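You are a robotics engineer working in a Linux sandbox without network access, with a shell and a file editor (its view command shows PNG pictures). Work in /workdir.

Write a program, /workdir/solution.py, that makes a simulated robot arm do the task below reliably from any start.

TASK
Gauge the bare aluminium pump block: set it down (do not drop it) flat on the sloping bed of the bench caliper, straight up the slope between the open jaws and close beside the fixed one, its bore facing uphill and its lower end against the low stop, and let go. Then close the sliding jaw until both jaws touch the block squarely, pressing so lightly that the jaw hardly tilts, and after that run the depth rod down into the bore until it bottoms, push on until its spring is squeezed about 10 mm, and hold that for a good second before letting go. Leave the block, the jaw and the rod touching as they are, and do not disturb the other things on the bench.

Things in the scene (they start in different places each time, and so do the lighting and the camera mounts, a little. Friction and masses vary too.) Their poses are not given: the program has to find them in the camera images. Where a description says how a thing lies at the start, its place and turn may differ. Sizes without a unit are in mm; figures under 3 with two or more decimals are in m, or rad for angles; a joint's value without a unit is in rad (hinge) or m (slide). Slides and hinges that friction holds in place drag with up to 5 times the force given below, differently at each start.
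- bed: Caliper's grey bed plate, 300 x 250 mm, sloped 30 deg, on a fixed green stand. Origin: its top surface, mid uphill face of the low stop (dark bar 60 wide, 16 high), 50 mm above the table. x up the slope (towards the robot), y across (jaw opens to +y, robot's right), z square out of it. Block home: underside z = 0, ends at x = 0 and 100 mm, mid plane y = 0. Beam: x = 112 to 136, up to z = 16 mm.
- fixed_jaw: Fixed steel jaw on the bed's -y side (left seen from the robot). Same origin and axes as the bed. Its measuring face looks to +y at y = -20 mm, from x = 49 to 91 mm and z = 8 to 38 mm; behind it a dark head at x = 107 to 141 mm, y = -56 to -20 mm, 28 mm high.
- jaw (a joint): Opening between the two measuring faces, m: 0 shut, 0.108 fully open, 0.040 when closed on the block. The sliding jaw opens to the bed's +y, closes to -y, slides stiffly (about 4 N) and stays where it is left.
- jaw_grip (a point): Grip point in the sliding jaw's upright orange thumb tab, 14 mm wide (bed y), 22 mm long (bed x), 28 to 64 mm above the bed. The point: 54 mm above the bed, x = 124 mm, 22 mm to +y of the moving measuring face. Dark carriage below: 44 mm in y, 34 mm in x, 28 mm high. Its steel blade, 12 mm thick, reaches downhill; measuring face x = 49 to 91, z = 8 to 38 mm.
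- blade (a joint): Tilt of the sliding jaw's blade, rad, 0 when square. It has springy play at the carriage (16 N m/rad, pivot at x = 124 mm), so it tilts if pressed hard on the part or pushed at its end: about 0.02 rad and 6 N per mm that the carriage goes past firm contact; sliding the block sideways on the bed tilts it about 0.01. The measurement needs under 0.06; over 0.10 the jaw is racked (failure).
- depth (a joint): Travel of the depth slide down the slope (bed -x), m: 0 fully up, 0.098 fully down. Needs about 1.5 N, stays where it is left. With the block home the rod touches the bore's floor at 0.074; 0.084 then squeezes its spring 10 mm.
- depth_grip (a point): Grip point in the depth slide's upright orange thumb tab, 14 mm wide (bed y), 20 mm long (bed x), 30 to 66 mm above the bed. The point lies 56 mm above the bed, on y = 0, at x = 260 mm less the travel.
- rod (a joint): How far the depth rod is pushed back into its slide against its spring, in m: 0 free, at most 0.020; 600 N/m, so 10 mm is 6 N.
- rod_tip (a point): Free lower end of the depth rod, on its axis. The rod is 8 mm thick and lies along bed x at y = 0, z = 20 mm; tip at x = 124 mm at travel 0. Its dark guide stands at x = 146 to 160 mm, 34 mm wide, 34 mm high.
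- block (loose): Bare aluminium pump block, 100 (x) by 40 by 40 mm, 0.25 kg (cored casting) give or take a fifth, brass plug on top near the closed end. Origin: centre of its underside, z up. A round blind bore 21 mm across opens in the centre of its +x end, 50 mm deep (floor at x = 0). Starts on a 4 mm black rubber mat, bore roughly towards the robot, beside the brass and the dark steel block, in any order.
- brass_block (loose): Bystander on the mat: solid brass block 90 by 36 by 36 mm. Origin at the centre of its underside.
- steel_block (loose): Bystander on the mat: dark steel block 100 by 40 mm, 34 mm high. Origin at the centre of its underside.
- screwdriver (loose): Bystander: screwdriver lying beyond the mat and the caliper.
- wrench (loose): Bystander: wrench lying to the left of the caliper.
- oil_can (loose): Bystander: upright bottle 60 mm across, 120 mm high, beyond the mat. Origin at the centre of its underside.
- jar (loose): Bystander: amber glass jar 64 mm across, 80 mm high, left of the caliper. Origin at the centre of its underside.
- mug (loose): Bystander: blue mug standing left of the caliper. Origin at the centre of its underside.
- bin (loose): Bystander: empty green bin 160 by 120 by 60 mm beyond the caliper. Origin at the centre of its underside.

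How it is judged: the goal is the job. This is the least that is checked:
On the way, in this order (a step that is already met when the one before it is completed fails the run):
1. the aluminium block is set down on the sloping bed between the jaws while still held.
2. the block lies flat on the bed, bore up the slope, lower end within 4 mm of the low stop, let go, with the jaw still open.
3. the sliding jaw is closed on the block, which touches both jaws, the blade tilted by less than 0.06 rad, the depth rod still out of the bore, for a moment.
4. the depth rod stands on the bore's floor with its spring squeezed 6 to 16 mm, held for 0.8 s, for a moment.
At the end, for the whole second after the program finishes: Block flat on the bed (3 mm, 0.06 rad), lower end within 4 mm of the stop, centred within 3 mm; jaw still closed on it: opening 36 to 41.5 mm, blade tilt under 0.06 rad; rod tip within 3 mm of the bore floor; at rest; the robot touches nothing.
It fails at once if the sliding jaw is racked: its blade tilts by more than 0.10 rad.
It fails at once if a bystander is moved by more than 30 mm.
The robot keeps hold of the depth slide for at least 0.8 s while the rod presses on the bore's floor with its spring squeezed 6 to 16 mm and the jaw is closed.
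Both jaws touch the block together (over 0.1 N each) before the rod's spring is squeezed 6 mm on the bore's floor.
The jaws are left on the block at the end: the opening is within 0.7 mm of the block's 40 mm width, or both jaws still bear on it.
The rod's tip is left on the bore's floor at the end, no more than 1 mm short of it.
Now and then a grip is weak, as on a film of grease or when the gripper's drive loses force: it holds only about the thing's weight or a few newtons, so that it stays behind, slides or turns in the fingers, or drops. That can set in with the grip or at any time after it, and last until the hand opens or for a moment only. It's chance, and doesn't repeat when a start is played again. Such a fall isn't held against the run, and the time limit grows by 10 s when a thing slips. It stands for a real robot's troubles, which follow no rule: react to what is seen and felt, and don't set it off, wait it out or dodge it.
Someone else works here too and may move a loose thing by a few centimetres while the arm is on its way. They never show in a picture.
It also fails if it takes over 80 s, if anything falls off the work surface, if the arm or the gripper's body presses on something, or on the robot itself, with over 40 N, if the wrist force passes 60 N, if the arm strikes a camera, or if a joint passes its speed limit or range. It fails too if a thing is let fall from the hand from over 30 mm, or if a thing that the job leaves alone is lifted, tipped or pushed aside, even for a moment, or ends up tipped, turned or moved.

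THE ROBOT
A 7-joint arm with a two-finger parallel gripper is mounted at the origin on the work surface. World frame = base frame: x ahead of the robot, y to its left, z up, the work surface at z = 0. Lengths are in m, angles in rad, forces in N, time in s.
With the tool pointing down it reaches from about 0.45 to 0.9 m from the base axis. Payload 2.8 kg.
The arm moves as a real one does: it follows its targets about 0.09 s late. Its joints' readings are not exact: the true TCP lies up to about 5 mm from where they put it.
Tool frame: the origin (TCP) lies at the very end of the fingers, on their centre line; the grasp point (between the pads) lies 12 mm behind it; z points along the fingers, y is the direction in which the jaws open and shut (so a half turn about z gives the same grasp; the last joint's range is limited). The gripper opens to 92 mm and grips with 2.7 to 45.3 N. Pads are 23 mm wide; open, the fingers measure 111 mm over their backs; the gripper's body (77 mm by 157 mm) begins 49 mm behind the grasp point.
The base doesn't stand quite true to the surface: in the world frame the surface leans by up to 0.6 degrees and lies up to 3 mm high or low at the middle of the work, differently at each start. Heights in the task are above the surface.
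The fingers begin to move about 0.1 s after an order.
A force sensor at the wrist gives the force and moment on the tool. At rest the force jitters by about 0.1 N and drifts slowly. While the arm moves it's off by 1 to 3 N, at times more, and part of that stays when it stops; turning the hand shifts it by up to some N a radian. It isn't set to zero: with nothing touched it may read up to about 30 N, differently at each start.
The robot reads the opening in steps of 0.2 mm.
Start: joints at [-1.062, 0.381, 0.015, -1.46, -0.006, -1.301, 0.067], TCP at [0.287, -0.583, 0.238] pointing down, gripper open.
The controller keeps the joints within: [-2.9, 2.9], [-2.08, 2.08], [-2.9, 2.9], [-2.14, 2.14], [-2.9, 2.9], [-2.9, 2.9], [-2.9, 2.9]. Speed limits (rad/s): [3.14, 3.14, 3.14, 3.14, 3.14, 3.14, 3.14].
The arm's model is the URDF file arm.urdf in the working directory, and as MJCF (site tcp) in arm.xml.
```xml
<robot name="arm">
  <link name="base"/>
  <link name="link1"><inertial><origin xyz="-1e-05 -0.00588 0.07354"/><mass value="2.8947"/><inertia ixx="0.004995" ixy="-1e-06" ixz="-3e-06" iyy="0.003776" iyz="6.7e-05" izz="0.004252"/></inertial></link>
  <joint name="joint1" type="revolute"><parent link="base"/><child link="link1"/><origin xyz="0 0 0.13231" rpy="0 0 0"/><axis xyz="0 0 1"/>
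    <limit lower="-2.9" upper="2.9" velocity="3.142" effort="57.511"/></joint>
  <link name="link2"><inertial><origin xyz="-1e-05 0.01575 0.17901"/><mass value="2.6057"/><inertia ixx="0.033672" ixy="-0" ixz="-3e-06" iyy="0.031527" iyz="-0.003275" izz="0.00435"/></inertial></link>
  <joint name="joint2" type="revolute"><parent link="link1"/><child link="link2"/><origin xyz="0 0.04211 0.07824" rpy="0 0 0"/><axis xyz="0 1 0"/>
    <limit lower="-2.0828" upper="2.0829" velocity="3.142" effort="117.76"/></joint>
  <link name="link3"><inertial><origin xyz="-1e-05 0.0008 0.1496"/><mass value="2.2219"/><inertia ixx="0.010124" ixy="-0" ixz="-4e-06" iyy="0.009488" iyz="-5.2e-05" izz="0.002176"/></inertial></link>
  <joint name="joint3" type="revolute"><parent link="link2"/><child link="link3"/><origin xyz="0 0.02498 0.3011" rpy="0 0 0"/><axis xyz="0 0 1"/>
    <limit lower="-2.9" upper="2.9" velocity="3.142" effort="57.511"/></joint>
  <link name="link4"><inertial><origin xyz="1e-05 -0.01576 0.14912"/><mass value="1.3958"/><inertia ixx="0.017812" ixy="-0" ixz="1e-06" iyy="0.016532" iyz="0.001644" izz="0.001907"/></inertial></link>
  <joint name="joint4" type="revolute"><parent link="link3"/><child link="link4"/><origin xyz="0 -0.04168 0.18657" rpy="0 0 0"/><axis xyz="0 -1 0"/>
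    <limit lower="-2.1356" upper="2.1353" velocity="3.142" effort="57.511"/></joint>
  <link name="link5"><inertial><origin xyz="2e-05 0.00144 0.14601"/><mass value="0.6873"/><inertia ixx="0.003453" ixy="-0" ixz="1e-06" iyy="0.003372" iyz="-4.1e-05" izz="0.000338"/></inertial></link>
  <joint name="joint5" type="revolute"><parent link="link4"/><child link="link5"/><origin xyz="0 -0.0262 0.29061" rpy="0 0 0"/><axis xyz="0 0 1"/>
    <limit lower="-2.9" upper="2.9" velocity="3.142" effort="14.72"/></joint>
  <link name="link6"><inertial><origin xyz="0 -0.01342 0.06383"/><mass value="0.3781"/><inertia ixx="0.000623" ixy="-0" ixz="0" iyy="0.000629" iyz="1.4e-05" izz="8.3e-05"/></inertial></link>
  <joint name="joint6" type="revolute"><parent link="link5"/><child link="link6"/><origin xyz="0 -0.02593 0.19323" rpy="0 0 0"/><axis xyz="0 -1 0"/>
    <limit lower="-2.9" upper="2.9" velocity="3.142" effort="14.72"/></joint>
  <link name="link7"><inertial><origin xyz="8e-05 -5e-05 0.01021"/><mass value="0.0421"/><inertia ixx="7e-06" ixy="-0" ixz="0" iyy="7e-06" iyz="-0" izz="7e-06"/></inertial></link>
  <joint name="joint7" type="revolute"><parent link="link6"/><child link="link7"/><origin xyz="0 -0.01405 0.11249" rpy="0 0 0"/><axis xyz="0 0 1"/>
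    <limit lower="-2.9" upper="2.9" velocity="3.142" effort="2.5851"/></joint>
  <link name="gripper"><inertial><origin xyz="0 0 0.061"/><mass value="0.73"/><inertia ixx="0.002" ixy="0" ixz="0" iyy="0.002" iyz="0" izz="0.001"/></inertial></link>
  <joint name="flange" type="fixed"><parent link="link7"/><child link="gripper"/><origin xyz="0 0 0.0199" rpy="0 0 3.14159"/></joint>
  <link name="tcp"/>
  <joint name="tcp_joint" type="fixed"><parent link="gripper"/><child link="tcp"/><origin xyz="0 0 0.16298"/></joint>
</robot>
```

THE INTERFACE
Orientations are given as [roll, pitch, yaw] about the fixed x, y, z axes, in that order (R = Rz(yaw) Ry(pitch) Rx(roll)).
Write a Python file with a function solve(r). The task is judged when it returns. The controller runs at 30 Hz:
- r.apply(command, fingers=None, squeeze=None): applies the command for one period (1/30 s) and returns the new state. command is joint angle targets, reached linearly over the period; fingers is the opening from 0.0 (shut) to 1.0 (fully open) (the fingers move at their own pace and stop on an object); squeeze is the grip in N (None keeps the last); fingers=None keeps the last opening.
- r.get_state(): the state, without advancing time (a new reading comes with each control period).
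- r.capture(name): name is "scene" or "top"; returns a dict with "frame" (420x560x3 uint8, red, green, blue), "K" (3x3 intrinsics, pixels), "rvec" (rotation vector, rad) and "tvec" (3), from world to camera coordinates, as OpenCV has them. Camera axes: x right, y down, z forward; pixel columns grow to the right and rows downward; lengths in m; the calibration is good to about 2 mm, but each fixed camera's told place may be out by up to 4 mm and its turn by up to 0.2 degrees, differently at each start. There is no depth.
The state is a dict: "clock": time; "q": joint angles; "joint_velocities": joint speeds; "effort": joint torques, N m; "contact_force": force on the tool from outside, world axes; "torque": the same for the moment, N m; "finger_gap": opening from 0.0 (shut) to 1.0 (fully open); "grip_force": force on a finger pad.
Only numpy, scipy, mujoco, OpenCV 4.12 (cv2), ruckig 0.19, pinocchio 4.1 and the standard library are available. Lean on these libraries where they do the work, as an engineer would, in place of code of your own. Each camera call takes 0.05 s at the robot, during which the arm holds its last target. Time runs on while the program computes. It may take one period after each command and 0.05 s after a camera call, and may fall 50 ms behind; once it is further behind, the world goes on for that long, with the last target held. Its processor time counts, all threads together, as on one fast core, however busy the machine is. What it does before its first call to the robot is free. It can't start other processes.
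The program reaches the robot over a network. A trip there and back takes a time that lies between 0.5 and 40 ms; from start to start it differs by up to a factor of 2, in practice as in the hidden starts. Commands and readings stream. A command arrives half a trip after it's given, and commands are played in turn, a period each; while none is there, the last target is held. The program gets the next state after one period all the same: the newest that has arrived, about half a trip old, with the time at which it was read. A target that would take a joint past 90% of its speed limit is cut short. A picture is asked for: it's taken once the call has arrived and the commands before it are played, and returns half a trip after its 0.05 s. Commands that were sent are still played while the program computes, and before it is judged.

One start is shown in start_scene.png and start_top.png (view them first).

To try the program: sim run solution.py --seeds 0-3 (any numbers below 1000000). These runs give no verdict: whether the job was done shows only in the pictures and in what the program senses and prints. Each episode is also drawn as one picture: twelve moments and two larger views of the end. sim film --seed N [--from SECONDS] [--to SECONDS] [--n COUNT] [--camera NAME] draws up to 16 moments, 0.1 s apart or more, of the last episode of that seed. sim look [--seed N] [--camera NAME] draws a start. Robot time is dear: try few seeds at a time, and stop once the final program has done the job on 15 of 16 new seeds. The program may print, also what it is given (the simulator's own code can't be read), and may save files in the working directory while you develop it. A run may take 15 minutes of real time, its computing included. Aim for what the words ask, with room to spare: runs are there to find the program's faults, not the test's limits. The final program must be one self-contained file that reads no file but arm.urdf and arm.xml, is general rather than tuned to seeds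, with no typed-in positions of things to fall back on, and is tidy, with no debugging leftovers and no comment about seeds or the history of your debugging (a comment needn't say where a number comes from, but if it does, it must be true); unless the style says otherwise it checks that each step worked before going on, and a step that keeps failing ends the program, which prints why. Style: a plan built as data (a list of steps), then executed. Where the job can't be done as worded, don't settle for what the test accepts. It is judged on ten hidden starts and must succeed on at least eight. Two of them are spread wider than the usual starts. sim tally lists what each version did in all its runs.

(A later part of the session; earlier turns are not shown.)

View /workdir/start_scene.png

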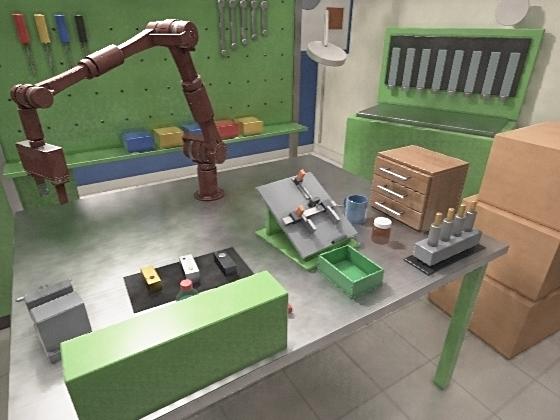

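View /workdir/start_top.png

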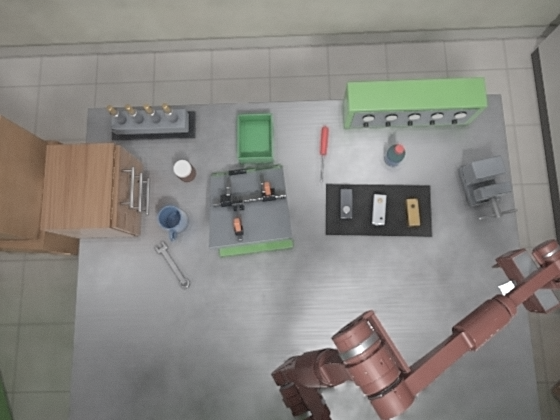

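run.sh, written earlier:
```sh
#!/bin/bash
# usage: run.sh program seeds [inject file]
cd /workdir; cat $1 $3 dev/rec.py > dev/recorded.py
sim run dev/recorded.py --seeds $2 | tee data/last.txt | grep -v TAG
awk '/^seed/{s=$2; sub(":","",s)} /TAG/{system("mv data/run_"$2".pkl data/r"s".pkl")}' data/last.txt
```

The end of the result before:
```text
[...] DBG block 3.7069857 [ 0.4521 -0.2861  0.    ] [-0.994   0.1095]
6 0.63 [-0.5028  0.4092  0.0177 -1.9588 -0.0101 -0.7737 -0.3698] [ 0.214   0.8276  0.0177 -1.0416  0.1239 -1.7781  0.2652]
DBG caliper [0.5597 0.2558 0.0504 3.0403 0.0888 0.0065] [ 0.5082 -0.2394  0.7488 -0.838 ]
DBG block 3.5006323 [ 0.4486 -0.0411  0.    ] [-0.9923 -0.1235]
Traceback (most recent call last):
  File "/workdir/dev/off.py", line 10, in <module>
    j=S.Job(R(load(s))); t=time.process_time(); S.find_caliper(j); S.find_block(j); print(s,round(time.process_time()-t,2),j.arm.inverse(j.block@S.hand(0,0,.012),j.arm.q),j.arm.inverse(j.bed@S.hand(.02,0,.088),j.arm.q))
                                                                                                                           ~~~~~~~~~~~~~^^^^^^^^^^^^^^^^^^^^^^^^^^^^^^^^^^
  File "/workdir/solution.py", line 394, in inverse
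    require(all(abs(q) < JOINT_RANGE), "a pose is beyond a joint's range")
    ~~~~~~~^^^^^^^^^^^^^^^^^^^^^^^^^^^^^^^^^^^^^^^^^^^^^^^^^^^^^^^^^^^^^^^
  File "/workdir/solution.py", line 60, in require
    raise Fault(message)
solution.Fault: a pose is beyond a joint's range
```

```bash
cd /workdir; python - <<'E'
s=open('solution.py').read()
def rep(a,b):
    global s
    assert s.count(a)==1,a
    s=s.replace(a,b)
rep('''WRIST_LEVER = 0.145         # from the force sensor to the pads
''','''PAD_DEPTH = 12 * MM         # from the fingertips to the middle of the pads
WRIST_LEVER = 0.15          # from the force sensor to the middle of the pads
''')
rep('''CARRY_Z = 160 * MM          # fingertips above the table: the block clears the oil can''','''CARRY_Z = 145 * MM          # block's underside above the table, clear of the oil can''')
rep('''        self.block_on_bed = False
''','''        self.block_on_bed = False
        self.grip = None                # the tool's pose in the carried block's frame
''')
rep('''def pick_up(job):
    arm, up = job.arm, job.block[:3, 2]
    above = job.block @ hand(0, 0, CARRY_Z)
    descent = 50 * MM
    arm.fingers = BLOCK_WIDTH + 2 * job.finger_room
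    arm.swing(arm.inverse(above, arm.q))
    arm.move(job.block @ hand(0, 0, BLOCK_GRIP_Z + descent))
''','''def balanced_grip(arm, block):
    """A grip on the block's middle. The hand leans only as far as the elbow's range demands."""
    for lean in np.radians(sorted(range(-21, 22, 3), key=abs)):
        grip = pose(z=BLOCK_GRIP_Z + PAD_DEPTH, pitch=lean) @ hand(0, 0, -PAD_DEPTH)
        with suppress(Fault):
            if all(abs(arm.inverse(block @ grip, arm.q)) < JOINT_RANGE - 0.02):
                return grip
    raise Fault("the block lies out of reach")


def pick_up(job):
    arm, up = job.arm, job.block[:3, 2]
    descent = 48 * MM
    job.grip = balanced_grip(arm, job.block)
    arm.fingers = BLOCK_WIDTH + 2 * job.finger_room
    arm.swing(arm.inverse(job.block @ pose(z=CARRY_Z) @ job.grip, arm.q))
    arm.move(job.block @ pose(z=descent) @ job.grip)
''')
rep('''    lifted = job.block @ hand(0, 0, CARRY_Z)
    beside = job.bed @ pose(40 * MM, 220 * MM, 105 * MM, pitch=SLOPE) @ hand(0, 0, 0)
    over = job.bed @ hand(48 * MM, (job.opening - BLOCK_WIDTH) / 2, HOVER_Z)
    job.way_back = [lifted, job.block @ hand(0, 0, BLOCK_GRIP_Z + 35 * MM)]
''','''    lifted = job.block @ pose(z=CARRY_Z) @ job.grip
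    beside = job.bed @ pose(35 * MM, 220 * MM, 95 * MM, pitch=SLOPE) @ job.grip
    over = job.bed @ pose(48 * MM, (job.opening - BLOCK_WIDTH) / 2, 72 * MM) @ job.grip
    job.way_back = [lifted, job.block @ pose(z=35 * MM) @ job.grip]
''')
rep('''    start = 46 * MM
''','''    start = 34 * MM
''')
rep("arm.move(job.bed @ hand(*spot, start), speed=0.1)","arm.move(job.bed @ pose(*spot, start) @ job.grip, speed=0.1)")
rep("start - 2 * MM, lambda","start + 9 * MM, lambda")
rep("        height = job.hand_on_bed()[2] - BLOCK_GRIP_Z\n","        x, y, height = place_in(job.bed, arm.pose @ np.linalg.inv(job.grip))\n")
rep("start = height + BLOCK_GRIP_Z + 6 * MM","start = height + 6 * MM")
rep("pose(*job.hand_on_bed()[:2], max(height, -3 * MM))","pose(x, y, max(height, -3 * MM))")
rep("from collections import Counter, namedtuple\n","from collections import Counter, namedtuple\nfrom contextlib import suppress\n")
open('solution.py','w').write(s)
E
sed -i 's/j.block@S.hand(0,0,.012)/j.block@S.balanced_grip(j.arm,j.block)/' dev/off.py; OMP_NUM_THREADS=1 python dev/off.py | tail -51; dev/run.sh solution.py 6-7
```

```text
DBG caliper [0.5597 0.2558 0.0504 3.0403 0.0888 0.0065] [ 0.5082 -0.2394  0.7488 -0.838 ]
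DBG block 3.5006323 [ 0.4486 -0.0411  0.    ] [-0.9923 -0.1235]
7 0.59 [-0.0049  0.3511  0.0177 -2.0612 -0.0304 -0.8857 -0.0906] [ 0.3552  0.7191  0.0177 -1.2233  0.2191 -1.671   0.442 ]
DBG caliper [0.6334 0.1748 0.0487 3.2697 0.0841 0.0059] [-0.2317  0.5466  0.2169  1.0119]
DBG block 3.9244504 [ 0.5277 -0.3033  0.    ] [-0.7491  0.6624]
8 0.64 [-0.4684  0.5235  0.0177 -1.7726 -0.0118 -0.8456  0.2788] [ 0.2799  0.8471  0.0177 -1.0143  0.0718 -1.797   0.1646]
DBG caliper [0.6548 0.2529 0.0501 3.2703 0.099  0.0175] [-0.2436 -0.3092 -0.659  -0.4125]
DBG block 3.975387 [ 0.4121 -0.2568  0.    ] [-0.9984 -0.0567]
9 0.67 [-0.4888  0.332   0.0177 -2.0774 -0.0086 -0.7322 -0.5224] [ 0.3603  0.9516  0.0177 -0.818   0.1129 -1.8803  0.252 ]
DBG caliper [0.6561 0.2074 0.0498 3.0108 0.1017 0.0045] [ 0.2126  0.0911  0.2641 -0.0834]
DBG block 3.7816596 [ 0.4527 -0.1425  0.    ] [-0.9992 -0.0405]
10 0.62 [-0.2266  0.3374  0.0177 -2.072  -0.0267 -0.7831 -0.2309] [ 0.2583  0.892   0.0177 -0.9212  0.1894 -1.8117  0.4034]
DBG caliper [0.5982 0.1696 0.049  2.9543 0.094  0.0065] [-0.2062  0.1073 -0.0971  0.7443]
DBG block 4.2110868 [ 0.4084 -0.4389  0.    ] [-0.9282  0.3722]
11 0.68 [-0.7673  0.5093  0.0177 -1.7964 -0.0116 -0.836  -0.3627] [ 0.2173  0.7421  0.0177 -1.1888  0.1951 -1.6928  0.3966]
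DBG caliper [0.5453 0.251  0.0484 3.0118 0.1031 0.011 ] [-0.4099 -0.1614 -0.3879  1.4913]
DBG block 3.9381073 [ 0.4518 -0.0872  0.    ] [-0.9776  0.2103]
12 0.61 [-0.124   0.3413  0.0177 -2.067   0.0068 -0.8375  0.1001] [ 0.3497  0.6868  0.0177 -1.2824  0.2296 -1.6399  0.457 ]
DBG caliper [0.6405 0.1969 0.0498 3.0499 0.102  0.0147] [ 0.0502 -0.4858 -0.3011 -0.247 ]
DBG block 3.6372163 [ 0.474  -0.3704  0.    ] [-0.9454 -0.326 ]
13 0.62 [-0.6094  0.5124  0.0177 -1.7911 -0.0116 -0.8381 -0.9183] [ 0.2583  0.8555  0.0177 -0.9888  0.1701 -1.7884  0.36  ]
DBG caliper [0.6675 0.1866 0.0495 3.3021 0.1025 0.0068] [-0.2652 -0.4481 -0.2683  0.1934]
DBG block 3.0109432 [ 0.5705 -0.19    0.    ] [-0.9995  0.0303]
14 0.61 [-0.2676  0.5121  0.0177 -1.7917 -0.0117 -0.8379 -0.2141] [ 0.2896  0.9366  0.0177 -0.8512  0.0599 -1.8723  0.146 ]
DBG caliper [0.629  0.1213 0.049  2.9649 0.104  0.0053] [-0.2255 -0.1026 -0.2445  0.6756]
DBG block 2.827221 [ 0.412  -0.2284  0.    ] [-0.959   0.2835]
15 0.61 [-0.431   0.3327  0.0177 -2.0784 -0.0176 -0.7826 -0.1138] [ 0.1531  0.7928  0.0177 -1.103   0.1598 -1.7408  0.3326]
DBG caliper [0.693  0.1789 0.05   3.0803 0.0875 0.0072] [ 0.6142  0.2207  0.7995 -0.0666]
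DBG block 3.72152 [ 0.548  -0.0916  0.    ] [-0.5215 -0.8532]
16 0.64 [-0.1068  0.441   0.0177 -1.9082 -0.0106 -0.7925 -1.1056] [ 0.2306  0.9825  0.0177 -0.7586  0.144  -1.9002  0.3173]
DBG caliper [0.6939 0.1424 0.0494 3.1112 0.0953 0.0057] [-0.2369  0.0394 -0.6103  0.6523]
DBG block 4.259092 [ 0.4655 -0.3714  0.    ] [-0.9748  0.2232]
17 0.6 [-0.6189  0.503   0.0177 -1.8068 -0.0115 -0.8319 -0.3706] [ 0.1958  0.9704  0.0177 -0.7851  0.1103 -1.895   0.2479]
DBG caliper [0.6801 0.0943 0.0496 2.9817 0.0962 0.0097] [0.4029 0.0835 0.3189 0.4682]
DBG block 3.4401276 [ 0.4807 -0.2203  0.    ] [-0.9962 -0.087 ]
18 0.67 [-0.3676  0.3995  0.0177 -1.9741 -0.0099 -0.7681 -0.4313] [ 0.1173  0.906   0.0177 -0.9006  0.1352 -1.8373  0.2938]
DBG caliper [0.6316 0.191  0.0504 2.9716 0.0819 0.0089] [-0.5501 -0.6997 -0.65   -0.4164]
DBG block 3.3033106 [ 0.5528 -0.3093  0.    ] [-0.9767 -0.2146]
19 0.63 [-0.4592  0.5627  0.0177 -1.7064 -0.0123 -0.8726 -0.6526] [ 0.238   0.8218  0.0177 -1.0454  0.1973 -1.7547  0.4118]
DBG caliper [0.6695 0.181  0.0496 3.157  0.096  0.0077] [-0.0954  0.0534 -0.0063  0.3948]
DBG block 3.1042857 [ 0.543  -0.3451  0.    ] [-0.8493 -0.528 ]
20 0.57 [-0.516   0.5786  0.0177 -1.6792 -0.0125 -0.8839 -1.0495] [ 0.2536  0.9286  0.0177 -0.8609  0.1159 -1.8596  0.2567]
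DBG caliper [0.6582 0.1539 0.0507 2.9728 0.0968 0.0052] [-0.3067 -0.8041 -0.9986 -0.9078]
DBG block 3.6333551 [ 0.5005 -0.3805  0.    ] [-0.9925  0.122 ]
21 0.62 [-0.5986  0.5551  0.0176 -1.7193 -0.0122 -0.8673 -0.4534] [ 0.1885  0.8677  0.0176 -0.9647  0.1739 -1.7988  0.369 ]
DBG caliper [0.6497 0.161  0.0493 3.2135 0.0903 0.0008] [ 0.745   0.0508  0.3515 -0.1468]
DBG block 4.0816903 [ 0.5532 -0.3212  0.    ] [-0.9963 -0.0856]
22 0.64 [-0.4756  0.5726  0.0177 -1.6895 -0.0124 -0.8796 -0.5385] [ 0.2475  0.8739  0.0177 -0.9637  0.0838 -1.8187  0.1897]
DBG caliper [0.6019 0.2164 0.0504 2.9853 0.096  0.0073] [ 1.055  -0.5825  0.328  -0.3571]
DBG block 2.9795794 [ 0.487  -0.3127  0.    ] [-0.9154  0.4027]
23 0.62 [-0.5146  0.4769  0.0177 -1.8499 -0.0112 -0.8149 -0.0768] [ 0.28    0.7727  0.0177 -1.1311  0.2099 -1.7131  0.4313]
seed 6: ran (42.69 s, 0.99 s of it while the program computed)
  peaks (forces smoothed over 0.04 s; joint_speed as a share of its limit): {'wrist_N': 17.98, 'joint_speed': 0.47}
  printed:
      0.5 DBG caliper [0.6358 0.1493 0.0502 3.0996 0.083  0.0041] [ 0.3623  0.151   0.0313 -0.0228]
      0.9 DBG block 3.6712842 [ 0.4525 -0.2862  0.    ] [-0.994  0.109]
      5.8 DBG tipping -0.00665504741575862
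     11.1 DBG down 3.555406682518791 [-52.531  -12.6087] [ 1.7312 -1.2122  8.7708]
     17.5 DBG seat 0.3753969304410578 [25.7519  0.2943 15.5378]
     20.2 DBG check 50.581653943743454 -0.4139583387159211 0.007471630338167079 4.349532
     22.3 DBG jaw 83.02974717587125 82.95131771027813
     25.9 DBG closed 39.222703992654054 5.5719912795914155
     31.1 DBG depth 1.7356790482231013 4.0750096550528925
     36.4 DBG floor 73.17515841427699 10.129151618525524 10.475559683479794
     41.4 Done. The cameras show opening 39.9 mm, depth travel 83.4 mm, block 0.9 mm from the stop, -0.1 mm off centre.
seed 7: ran (27.21 s, 1.1 s of it while the program computed)
  peaks (forces smoothed over 0.04 s; joint_speed as a share of its limit): {'wrist_N': 19.52, 'joint_speed': 0.44}
  printed:
      0.6 DBG caliper [0.5599 0.2561 0.0504 3.0404 0.0887 0.0065] [ 0.5766 -0.1966  0.677  -0.8328]
      0.9 DBG block 3.4770355 [ 0.4487 -0.0408  0.    ] [-0.9924 -0.1229]
      6.2 DBG tipping 0.05740400964574442
      6.2 pick_up: the block is not held by its middle
     11.1 DBG block 3.7249343 [ 0.4467 -0.0397  0.    ] [-0.9915 -0.1302]
     16.4 DBG tipping 0.06325646882200524
     16.4 pick_up: the block is not held by its middle
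     21.3 DBG block 3.6739068 [ 0.4447 -0.0381  0.    ] [-0.9906 -0.137 ]
     25.9 pick_up: the grip is weak
     25.9 Stopping: pick_up failed 3 times.
seed 6 drawn, picture: /workdir/pics/film_28_6.png
seed 7 drawn, picture: /workdir/pics/film_28_7.png
2 run
```

```bash
cd /workdir; python dev/plot.py 6 3.1 3 41; python dev/plot.py 7 0 3 28
```

View /workdir/pics/p6.png

View /workdir/pics/p7.png

View /workdir/pics/film_28_6.png

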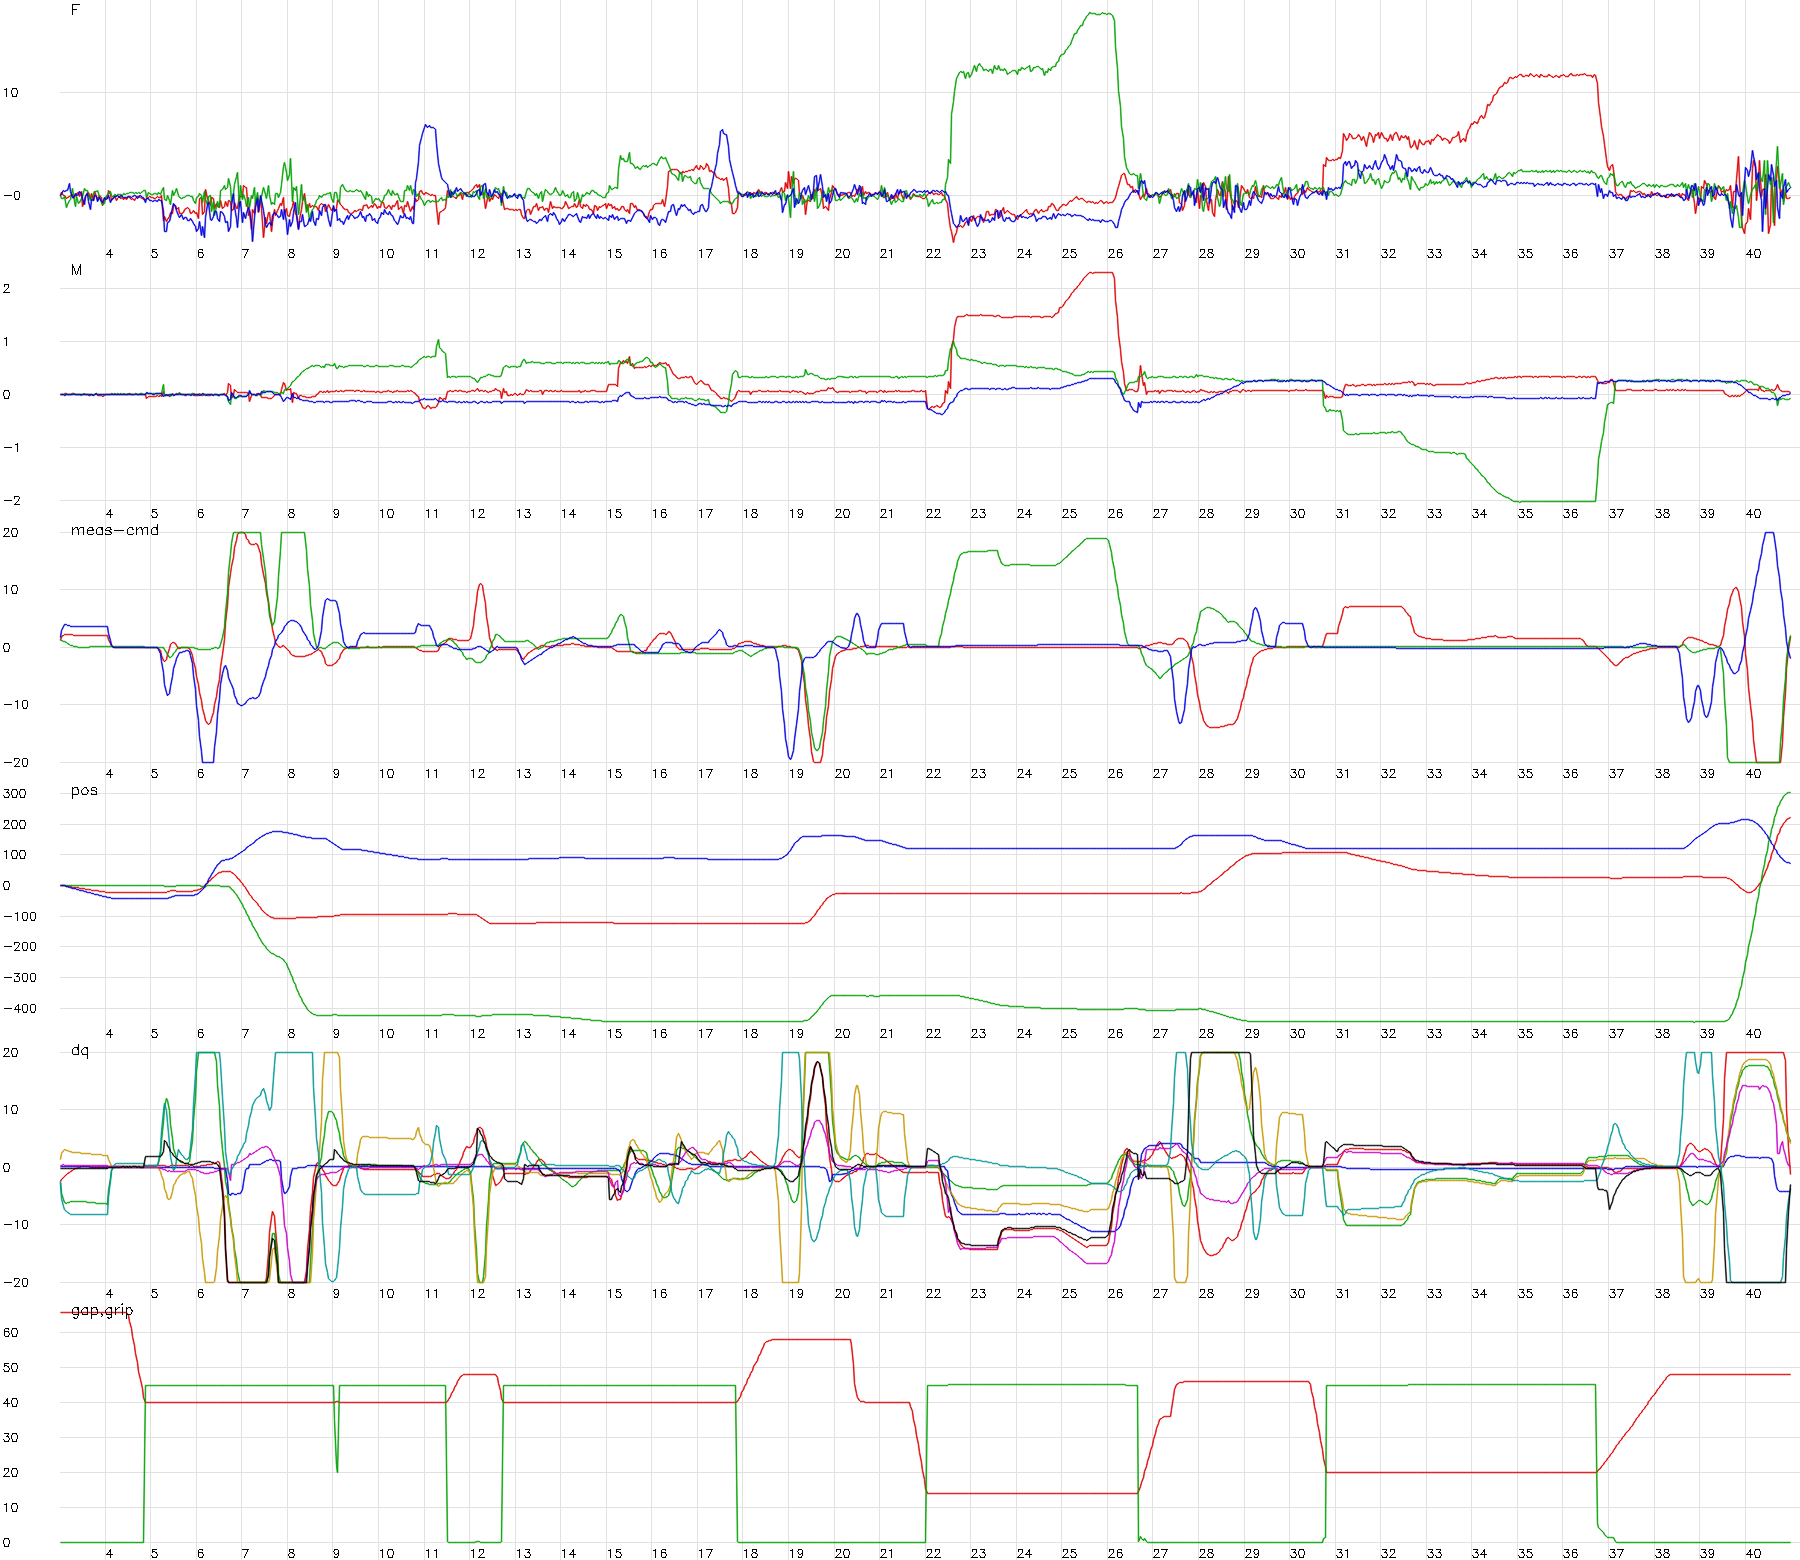

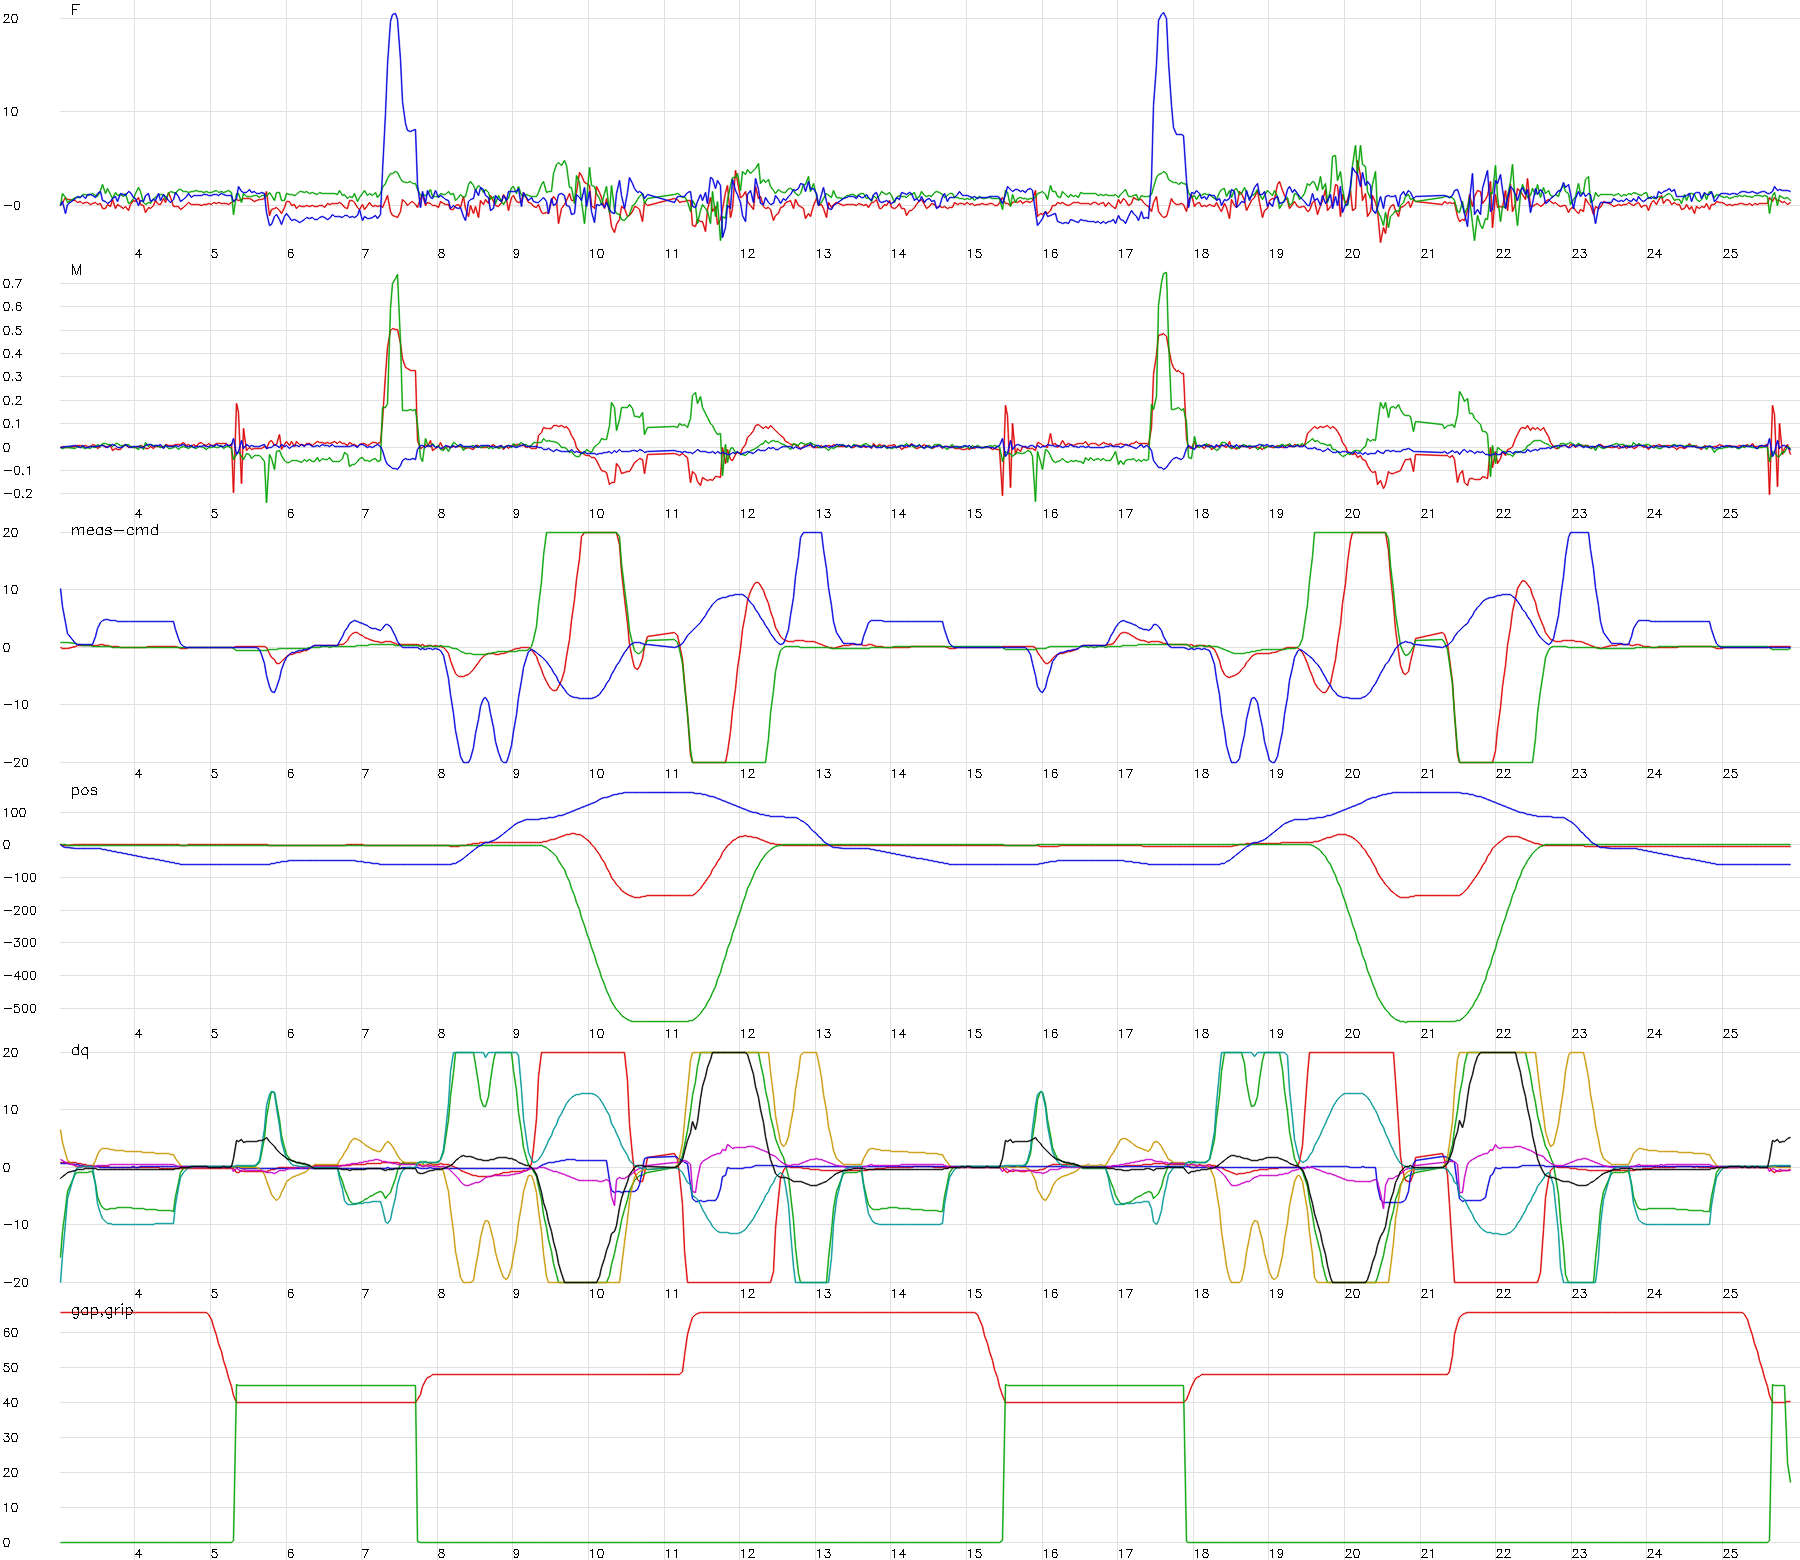

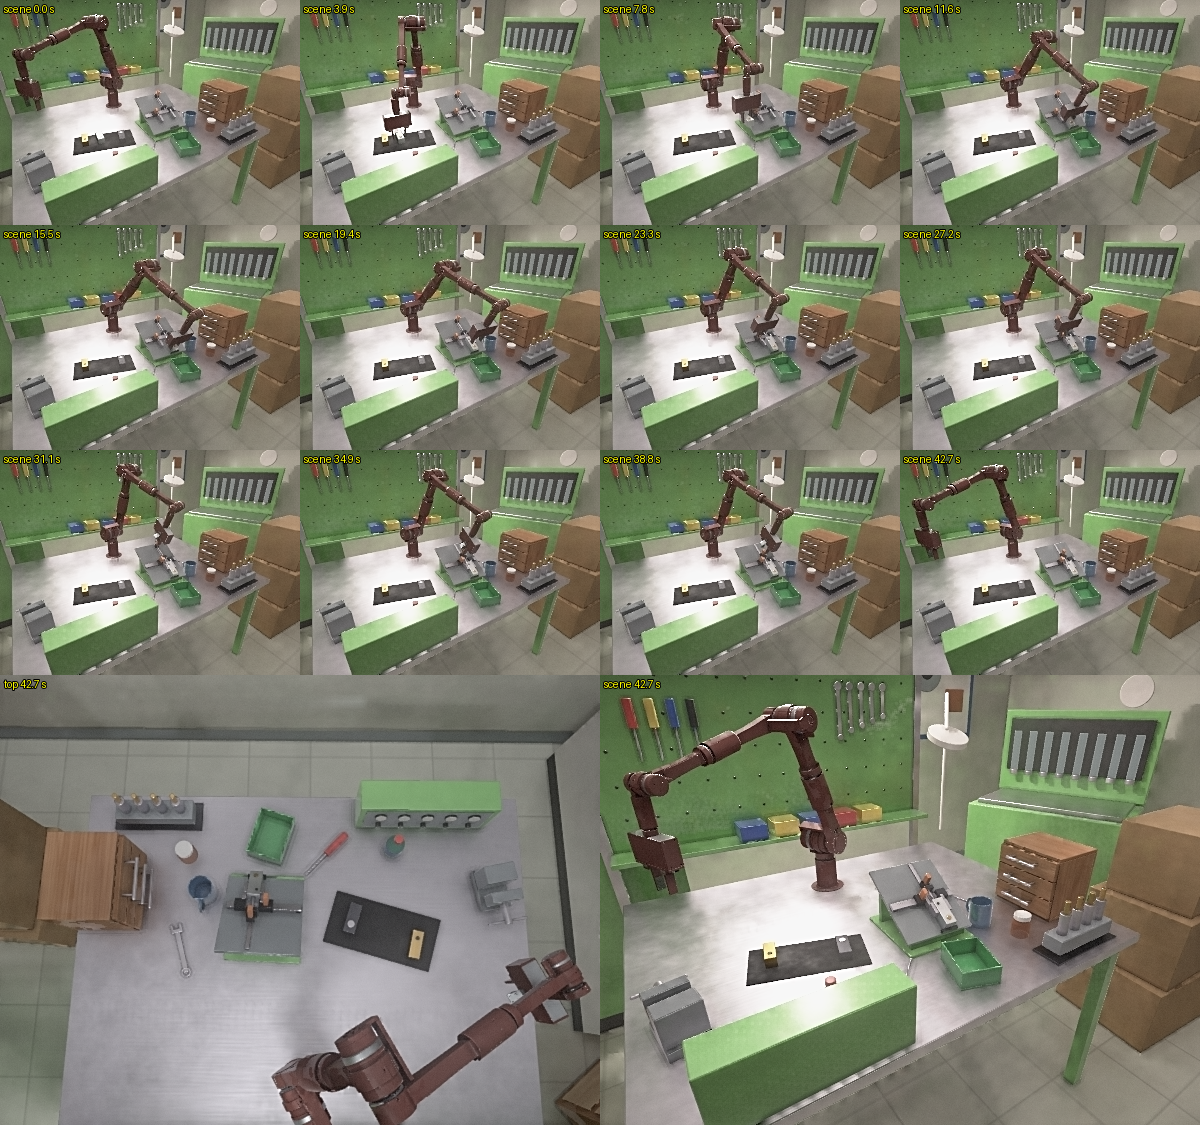

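```bash
cd /workdir; cat > dev/ed.py <<'E'
s=open('/workdir/solution.py').read()
def rep(a,b):
    global s
    assert s.count(a)==1,(s.count(a),a)
    s=s.replace(a,b)
def between(a,b,new):
    global s
    i=s.index(a); j=s.index(b,i); s=s[:i]+new+s[j:]
def save(): open('/workdir/solution.py','w').write(s)
E
PYTHONPATH=dev python - <<'E'
from ed import *
rep("CRASH_FORCE = 35.0 ","CRASH_FORCE = 40.0 ")
rep("BLOCK_WIDTH = 40 * MM\n","BLOCK_WIDTH = 40 * MM\nBLOCK_WEIGHT = 2.45         # N, give or take a fifth\n")
rep("TRIES = 3","TRIES = 4")
rep('''            self.held = None
            raise Fault("the grip was lost")''','''            self.held, self.fingers = None, self.gap
            raise Fault("the grip was lost")''')
between("    def grasp(self, width):","\n\n# ------",'''    def ease_fingers(self, gap, speed):
        periods = int(abs(gap - self.gap) / (speed * DT)) + 2
        for opening in np.linspace(self.gap, gap, periods):
            self.fingers = opening
            self.send(self.q)

    def grip_is_firm(self):
        return self.mean("grip_force", 2) > GRIP / 2

    def grasp(self, width):
        """Close on a thing of the given width; a grip that is felt to be weak is taken again."""
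        for _ in range(TRIES):
            self.ease_fingers(width - 4 * MM, speed=0.08)
            self.fingers = 0.0
            self.wait(0.35)
            gap = self.gap
            if abs(gap - width) < 2.5 * MM and self.grip_is_firm():
                self.held = width
                return
            self.release(width + 12 * MM)
        raise Fault(f"no firm grip: the fingers closed to {gap / MM:.1f} mm")

    def release(self, gap, speed=0.05):
        self.held = None
        self.ease_fingers(min(max(gap, self.gap + 6 * MM), FULL_GAP), speed)
        self.wait(0.25)
''')
rep('''        self.way_back = []              # poses that lead the carried block back to where it lay
''','')
rep('''        self.block = None
''','''        self.block = None               # where the block lies, or was taken from
        self.block_stayed = False       # found in the same place twice running
''')
rep("the tool's pose in the carried block's frame","the tool's pose in the held block's frame")
between("    if arm.held:\n        arm.move(*job.way_back)","    rise = np.clip",'''    if arm.held:
        down = -job.block[:3, 2]
        if np.linalg.norm(place_in(job.holding(0), arm.target)) > 60 * MM:
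            arm.move(job.holding(CARRY_Z), job.holding(35 * MM))
        arm.touch(down, 0.015, 45 * MM, force=4)
        arm.held = None
        arm.relax(down)
    arm.release(BLOCK_WIDTH + 8 * MM, speed=0.1)
''')
rep('''    arm.release(BLOCK_WIDTH + 8 * MM, speed=0.1)
''','''    if arm.gap < BLOCK_WIDTH + 6 * MM:
        arm.release(BLOCK_WIDTH + 10 * MM, speed=0.1)
''')
rep('''    def jaw_tab(self, z):''','''    def holding(self, z):
        """The tool's pose with the block z above its resting place."""
        return self.block @ pose(z=z) @ self.grip

    def jaw_tab(self, z):''')
rep('''            job.block = job.bed @ np.linalg.inv(plane) @ block if on_bed else block
''','''            job.block_stayed = (job.block is not None
                                and np.linalg.norm(place_in(job.block, block)) < 3 * MM)
            job.block = job.bed @ np.linalg.inv(plane) @ block if on_bed else block
''')
between("def pick_up(job):","    require(arm.touch(-across",'''def pick_up(job):
    arm, up = job.arm, job.block[:3, 2]
    descent = 48 * MM
    job.grip = balanced_grip(arm, job.block)
    arm.fingers = BLOCK_WIDTH + 2 * job.finger_room
    arm.swing(arm.inverse(job.holding(CARRY_Z), arm.q))
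    arm.move(job.holding(descent))
    require(job.block_stayed or not block_moved(job.block_view, *job.look("scene"), job.block),
            "the block has been moved")
    if arm.touch(-up, 0.04, descent, force=4):
        job.finger_room = 8 * MM
        arm.relax(-up, clearance=5 * MM)
        raise Fault("a finger came down on something")
    arm.wait(0.3)
    empty = arm.mean("torque", 4)
    arm.grasp(BLOCK_WIDTH)
    arm.move(job.holding(12 * MM))
    arm.wait(0.3)
    balanced = np.cross(WRIST_LEVER * arm.target[:3, 2], -BLOCK_WEIGHT * up)
    tipping = (arm.mean("torque", 4) - empty - balanced) @ job.block[:3, 1]
    print("DBG tipping", tipping)
    require(abs(tipping) < 0.03 + np.linalg.norm(balanced) / 5,
            "the block is not held by its middle")
    require(arm.grip_is_firm(), "the grip has gone weak")


def carry(job):
    """Bring the block in from the side, downhill of the jaw's tab, to above the open jaws."""
    beside = job.bed @ pose(35 * MM, 220 * MM, 95 * MM, pitch=SLOPE)
    over = job.bed @ pose(48 * MM, (job.opening - BLOCK_WIDTH) / 2, 72 * MM)
    job.arm.move(job.holding(CARRY_Z), beside @ job.grip, over @ job.grip)


def lower_block(job, spot, start):
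    """Lower the block at a spot on the bed until it bears on something.

    Returns the height reached, and where under the block it bears, as (x, y) from its middle.
    """
    arm, axes = job.arm, job.bed[:3, :3]
    up = axes[:, 2]
    arm.move(job.bed @ pose(*spot, start) @ job.grip, speed=0.1)
    arm.wait(0.25)
    free_force, free_moment = arm.force(), arm.mean("torque", 3)
    arm.creep(-up, 0.022, start + 8 * MM, lambda: (arm.force() - free_force) @ up > 4)
    arm.wait(0.2)
    block = arm.pose @ np.linalg.inv(job.grip)
    sensor = transform(arm.pose, (0, 0, -PAD_DEPTH - WRIST_LEVER))
    force = arm.force() - free_force
    moment = arm.mean("torque", 3) - free_moment + np.cross(sensor - block[:3, 3], force)
    return place_in(job.bed, block)[2], (np.cross(up, moment) @ axes)[:2] / max(force @ up, 3)


def set_down(job):
    """Set the block down between the stop and the beam, stepping off whatever it lands on."""
    arm, down = job.arm, -job.bed[:3, 2]
    middle = np.array([min(BEAM_X, ROD_TIP_X - job.travel) / 2,
                       min((job.opening - BLOCK_WIDTH) / 2, 22 * MM)])
    spot, start = middle.copy(), 34 * MM
    for _ in range(3):
        height, contact = lower_block(job, spot, start)
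        print("DBG down", spot / MM, height / MM, contact / MM)
        if height < 11 * MM:
            break
        axis = np.argmax(abs(contact))
        spot[axis] -= np.sign(contact[axis]) * 5 * MM
        start = height + 6 * MM
        arm.relax(down, clearance=6 * MM)
    else:
        # It bears early everywhere: it has slid down in the fingers and is on the bed after all.
        spot = middle
        lower_block(job, spot, start)
        height = 0
    arm.relax(down)
    arm.release(BLOCK_WIDTH + 8 * MM, speed=0.03)
    job.block = job.bed @ pose(*spot, np.clip(height, -3 * MM, 5 * MM))
    job.block_on_bed = True


def seat_block(job):
    """Take the block by its lower end and feel it home: fixed jaw, low stop, bed. Let go."""
    arm = job.arm
    uphill, across, up = job.bed[:3, :3].T
    job.grip = hand(LOW_GRIP_X, 0, BLOCK_GRIP_Z)
    if np.allclose(arm.q, arm.home):
        arm.fingers = BLOCK_WIDTH + 22 * MM
        arm.swing(arm.inverse(shifted(job.holding(60 * MM), (0, 0, 50 * MM)), arm.q))
        arm.move(job.holding(45 * MM))
        require(not arm.touch(-up, 0.04, 45 * MM, force=4), "a finger came down on something")
    arm.move(job.holding(0))
    arm.grasp(BLOCK_WIDTH)
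    x, y, z = place_in(job.bed, job.block)
    y = min(y, job.opening - BLOCK_WIDTH - 8 * MM)
    arm.move(job.bed @ pose(x + 2 * MM, y, z + 3 * MM) @ job.grip)

''')
between("    arm.fingers = width + 26 * MM\n","\n\ndef close_jaw",'''    arm.move(job.hover(), tab(HOVER_Z))
    arm.fingers = width + 26 * MM
    arm.move(tab(TAB_GRIP_Z + 27 * MM))
    require(not arm.touch(-job.bed[:3, 2], 0.04, 27 * MM, force=5), "a finger came down on the tab")
    arm.grasp(width)
''')
save()
E
dev/run.sh solution.py 7-12
```

```text
seed 7: ran (43.79 s, 1.01 s of it while the program computed)
  peaks (forces smoothed over 0.04 s; joint_speed as a share of its limit): {'wrist_N': 18.42, 'joint_speed': 0.46}
  printed:
      0.6 DBG caliper [0.5599 0.2561 0.0504 3.0404 0.0887 0.0065] [ 0.5766 -0.1966  0.677  -0.8328]
      0.9 DBG block 3.471324 [ 0.4487 -0.0408  0.    ] [-0.9924 -0.1232]
      6.3 DBG tipping -0.003857797173679715
     11.3 DBG down [56. 22.] 4.362458900327148 [ 34.0572 -21.2125]
     17.8 DBG seat 0.9338434931089988 [26.6387  0.897  16.021 ]
     20.6 DBG check 50.149515383225854 3.5104517131941724 -0.007918617374100155 3.4119308
     22.9 DBG jaw 84.3719640034591 88.72428080756083
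     26.4 DBG closed 39.66334960821811 5.704187812445989
     31.7 DBG depth 7.130395604117398 6.487009596640679
     37.3 DBG floor 73.54458062910565 10.097411252996693 9.891670991728446
     42.5 Done. The cameras show opening 40.9 mm, depth travel 79.4 mm, block 0.7 mm from the stop, 1.0 mm off centre.
seed 8: ran (43.98 s, 1.05 s of it while the program computed)
  peaks (forces smoothed over 0.04 s; joint_speed as a share of its limit): {'wrist_N': 18.56, 'joint_speed': 0.47}
  printed:
      0.6 DBG caliper [0.6331 0.1748 0.0486 3.2696 0.084  0.0057] [-0.2045  0.4709  0.263   1.0408]
      0.9 DBG block 3.8904865 [ 0.5273 -0.3031  0.    ] [-0.7492  0.6623]
      6.0 DBG tipping -0.006046023155707401
     11.8 DBG down [56. 22.] -0.5268216404384862 [ 30.9654 -19.3047]
     18.2 DBG seat -1.4579926155289866 [26.7556 -1.4844 11.263 ]
     20.9 DBG check 49.47068397033937 -0.5053720669300071 -0.011830505384917714 3.6638656
     23.2 DBG jaw 83.82247693172881 84.03637936782843
     26.9 DBG closed 39.40083848659262 5.634081062964649
     32.2 DBG depth 3.101424279969253 5.730628653593579
     37.5 DBG floor 69.37584494356277 10.036711670126055 9.722536509782536
     42.7 Done. The cameras show opening 39.9 mm, depth travel 83.5 mm, block -0.4 mm from the stop, -0.2 mm off centre.
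seed 9: ran (44.38 s, 1.08 s of it while the program computed)
  peaks (forces smoothed over 0.04 s; joint_speed as a share of its limit): {'wrist_N': 18.29, 'joint_speed': 0.47}
  printed:
      0.6 DBG caliper [0.6548 0.2534 0.0502 3.2719 0.0991 0.0174] [-0.1453 -0.2767 -0.7588 -0.3283]
      1.0 DBG block 3.9507911 [ 0.4122 -0.2565  0.    ] [-0.9984 -0.0559]
      6.0 DBG tipping 0.010054030423004918
     12.2 DBG down [53.2908 22.    ] -4.250076128173627 [ 50.3551 -17.7029]
     18.5 DBG seat 0.42834920150599215 [23.7978  0.4242  8.9406]
     21.3 DBG check 52.89802537469732 1.0302415757758148 0.005227902355763326 2.9450445
     23.6 DBG jaw 99.0174446000916 99.07907244522859
     27.9 DBG closed 38.68728856145491 5.637319090988894
     33.3 DBG depth 16.627979335546097 17.418409732802164
     38.0 DBG floor 68.92067227812964 9.997627210256557 9.863221465815029
     43.1 Done. The cameras show opening 40.1 mm, depth travel 83.0 mm, block 2.8 mm from the stop, 0.9 mm off centre.
seed 10: ran (43.93 s, 1.0 s of it while the program computed)
  peaks (forces smoothed over 0.04 s; joint_speed as a share of its limit): {'wrist_N': 18.18, 'joint_speed': 0.47}
  printed:
      0.5 DBG caliper [0.656  0.2077 0.0499 3.0109 0.1018 0.0046] [ 0.2782  0.0913  0.2179 -0.0501]
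      0.9 DBG block 3.81456 [ 0.4527 -0.1423  0.    ] [-0.9992 -0.0403]
      6.1 DBG tipping -0.009223032833806254
     11.6 DBG down [56. 22.] -0.24802264969231555 [ 44.7463 -18.7586]
     17.9 DBG seat 2.3777227774971257 [26.4741  2.275  11.947 ]
     20.7 DBG check 53.0009078766066 1.426472604930992 -0.006778127314088513 3.7066696
     23.0 DBG jaw 101.02919395820932 101.75155305848882
     27.1 DBG closed 39.17019937702526 5.665591092088673
     32.5 DBG depth 4.391219675741928 4.573645653670975
     37.5 DBG floor 69.05718481895559 10.0014499782808 10.153053828086797
     42.6 Done. The cameras show opening 40.2 mm, depth travel 76.8 mm, block 2.7 mm from the stop, 1.1 mm off centre.
seed 11: ran (44.92 s, 0.98 s of it while the program computed)
  peaks (forces smoothed over 0.04 s; joint_speed as a share of its limit): {'wrist_N': 18.15, 'joint_speed': 0.46}
  printed:
      0.6 DBG caliper [0.5982 0.1696 0.049  2.9542 0.094  0.0065] [-0.195   0.116  -0.1038  0.7447]
      0.9 DBG block 4.1997814 [ 0.4084 -0.4389  0.    ] [-0.9283  0.3717]
      5.8 DBG tipping -0.010419258987469798
     11.7 DBG down [56. 22.] 2.895901101041265 [ 54.8113 -11.8467]
     18.2 DBG seat -2.289174818613875 [26.51   -2.305  14.8266]
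     21.0 DBG check 49.79138974841238 2.01049370633046 -0.0030627401274411614 4.3411674
     23.2 DBG jaw 93.54451611602084 94.04739867681221
     27.2 DBG closed 38.91453759605092 5.66933445570479
     32.5 DBG depth 7.488075941279445 6.468019067122245
     38.5 DBG floor 78.38899259701951 10.028046510465863 9.91659750048778
     43.6 Done. The cameras show opening 39.9 mm, depth travel 83.2 mm, block -0.1 mm from the stop, 0.1 mm off centre.
seed 12: ran (43.58 s, 0.94 s of it while the program computed)
  peaks (forces smoothed over 0.04 s; joint_speed as a share of its limit): {'wrist_N': 18.68, 'joint_speed': 0.46}
  printed:
      0.5 DBG caliper [0.5455 0.2509 0.0485 3.0117 0.1032 0.011 ] [-0.4366 -0.1145 -0.3799  1.4829]
      0.8 DBG block 3.9428618 [ 0.452  -0.0873  0.    ] [-0.978   0.2088]
      6.2 DBG tipping -0.019941331163761747
     11.3 DBG down [56. 22.] 0.8419134520237777 [20.5302  8.9141]
     17.6 DBG seat 1.6061090721506952 [26.7567  1.7235 12.0661]
     20.4 DBG check 48.1625201843088 1.1805011432296755 -0.028452844769603032 2.0878386
     22.7 DBG jaw 103.9319214118015 103.18941428035514
     26.7 DBG closed 39.540777168328916 5.741787219970838
     32.0 DBG depth 9.602955389333886 10.95719303252527
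     37.1 DBG floor 71.12860602401052 10.144637035402178 10.15971584556897
     42.3 Done. The cameras show opening 39.7 mm, depth travel 81.2 mm, block 0.7 mm from the stop, 0.7 mm off centre.
seed 7 drawn, picture: /workdir/pics/film_34_7.png
seed 8 drawn, picture: /workdir/pics/film_34_8.png
seed 9 drawn, picture: /workdir/pics/film_34_9.png
seed 10 drawn, picture: /workdir/pics/film_34_10.png
seed 11 drawn, picture: /workdir/pics/film_34_11.png
seed 12 drawn, picture: /workdir/pics/film_34_12.png
6 run
```

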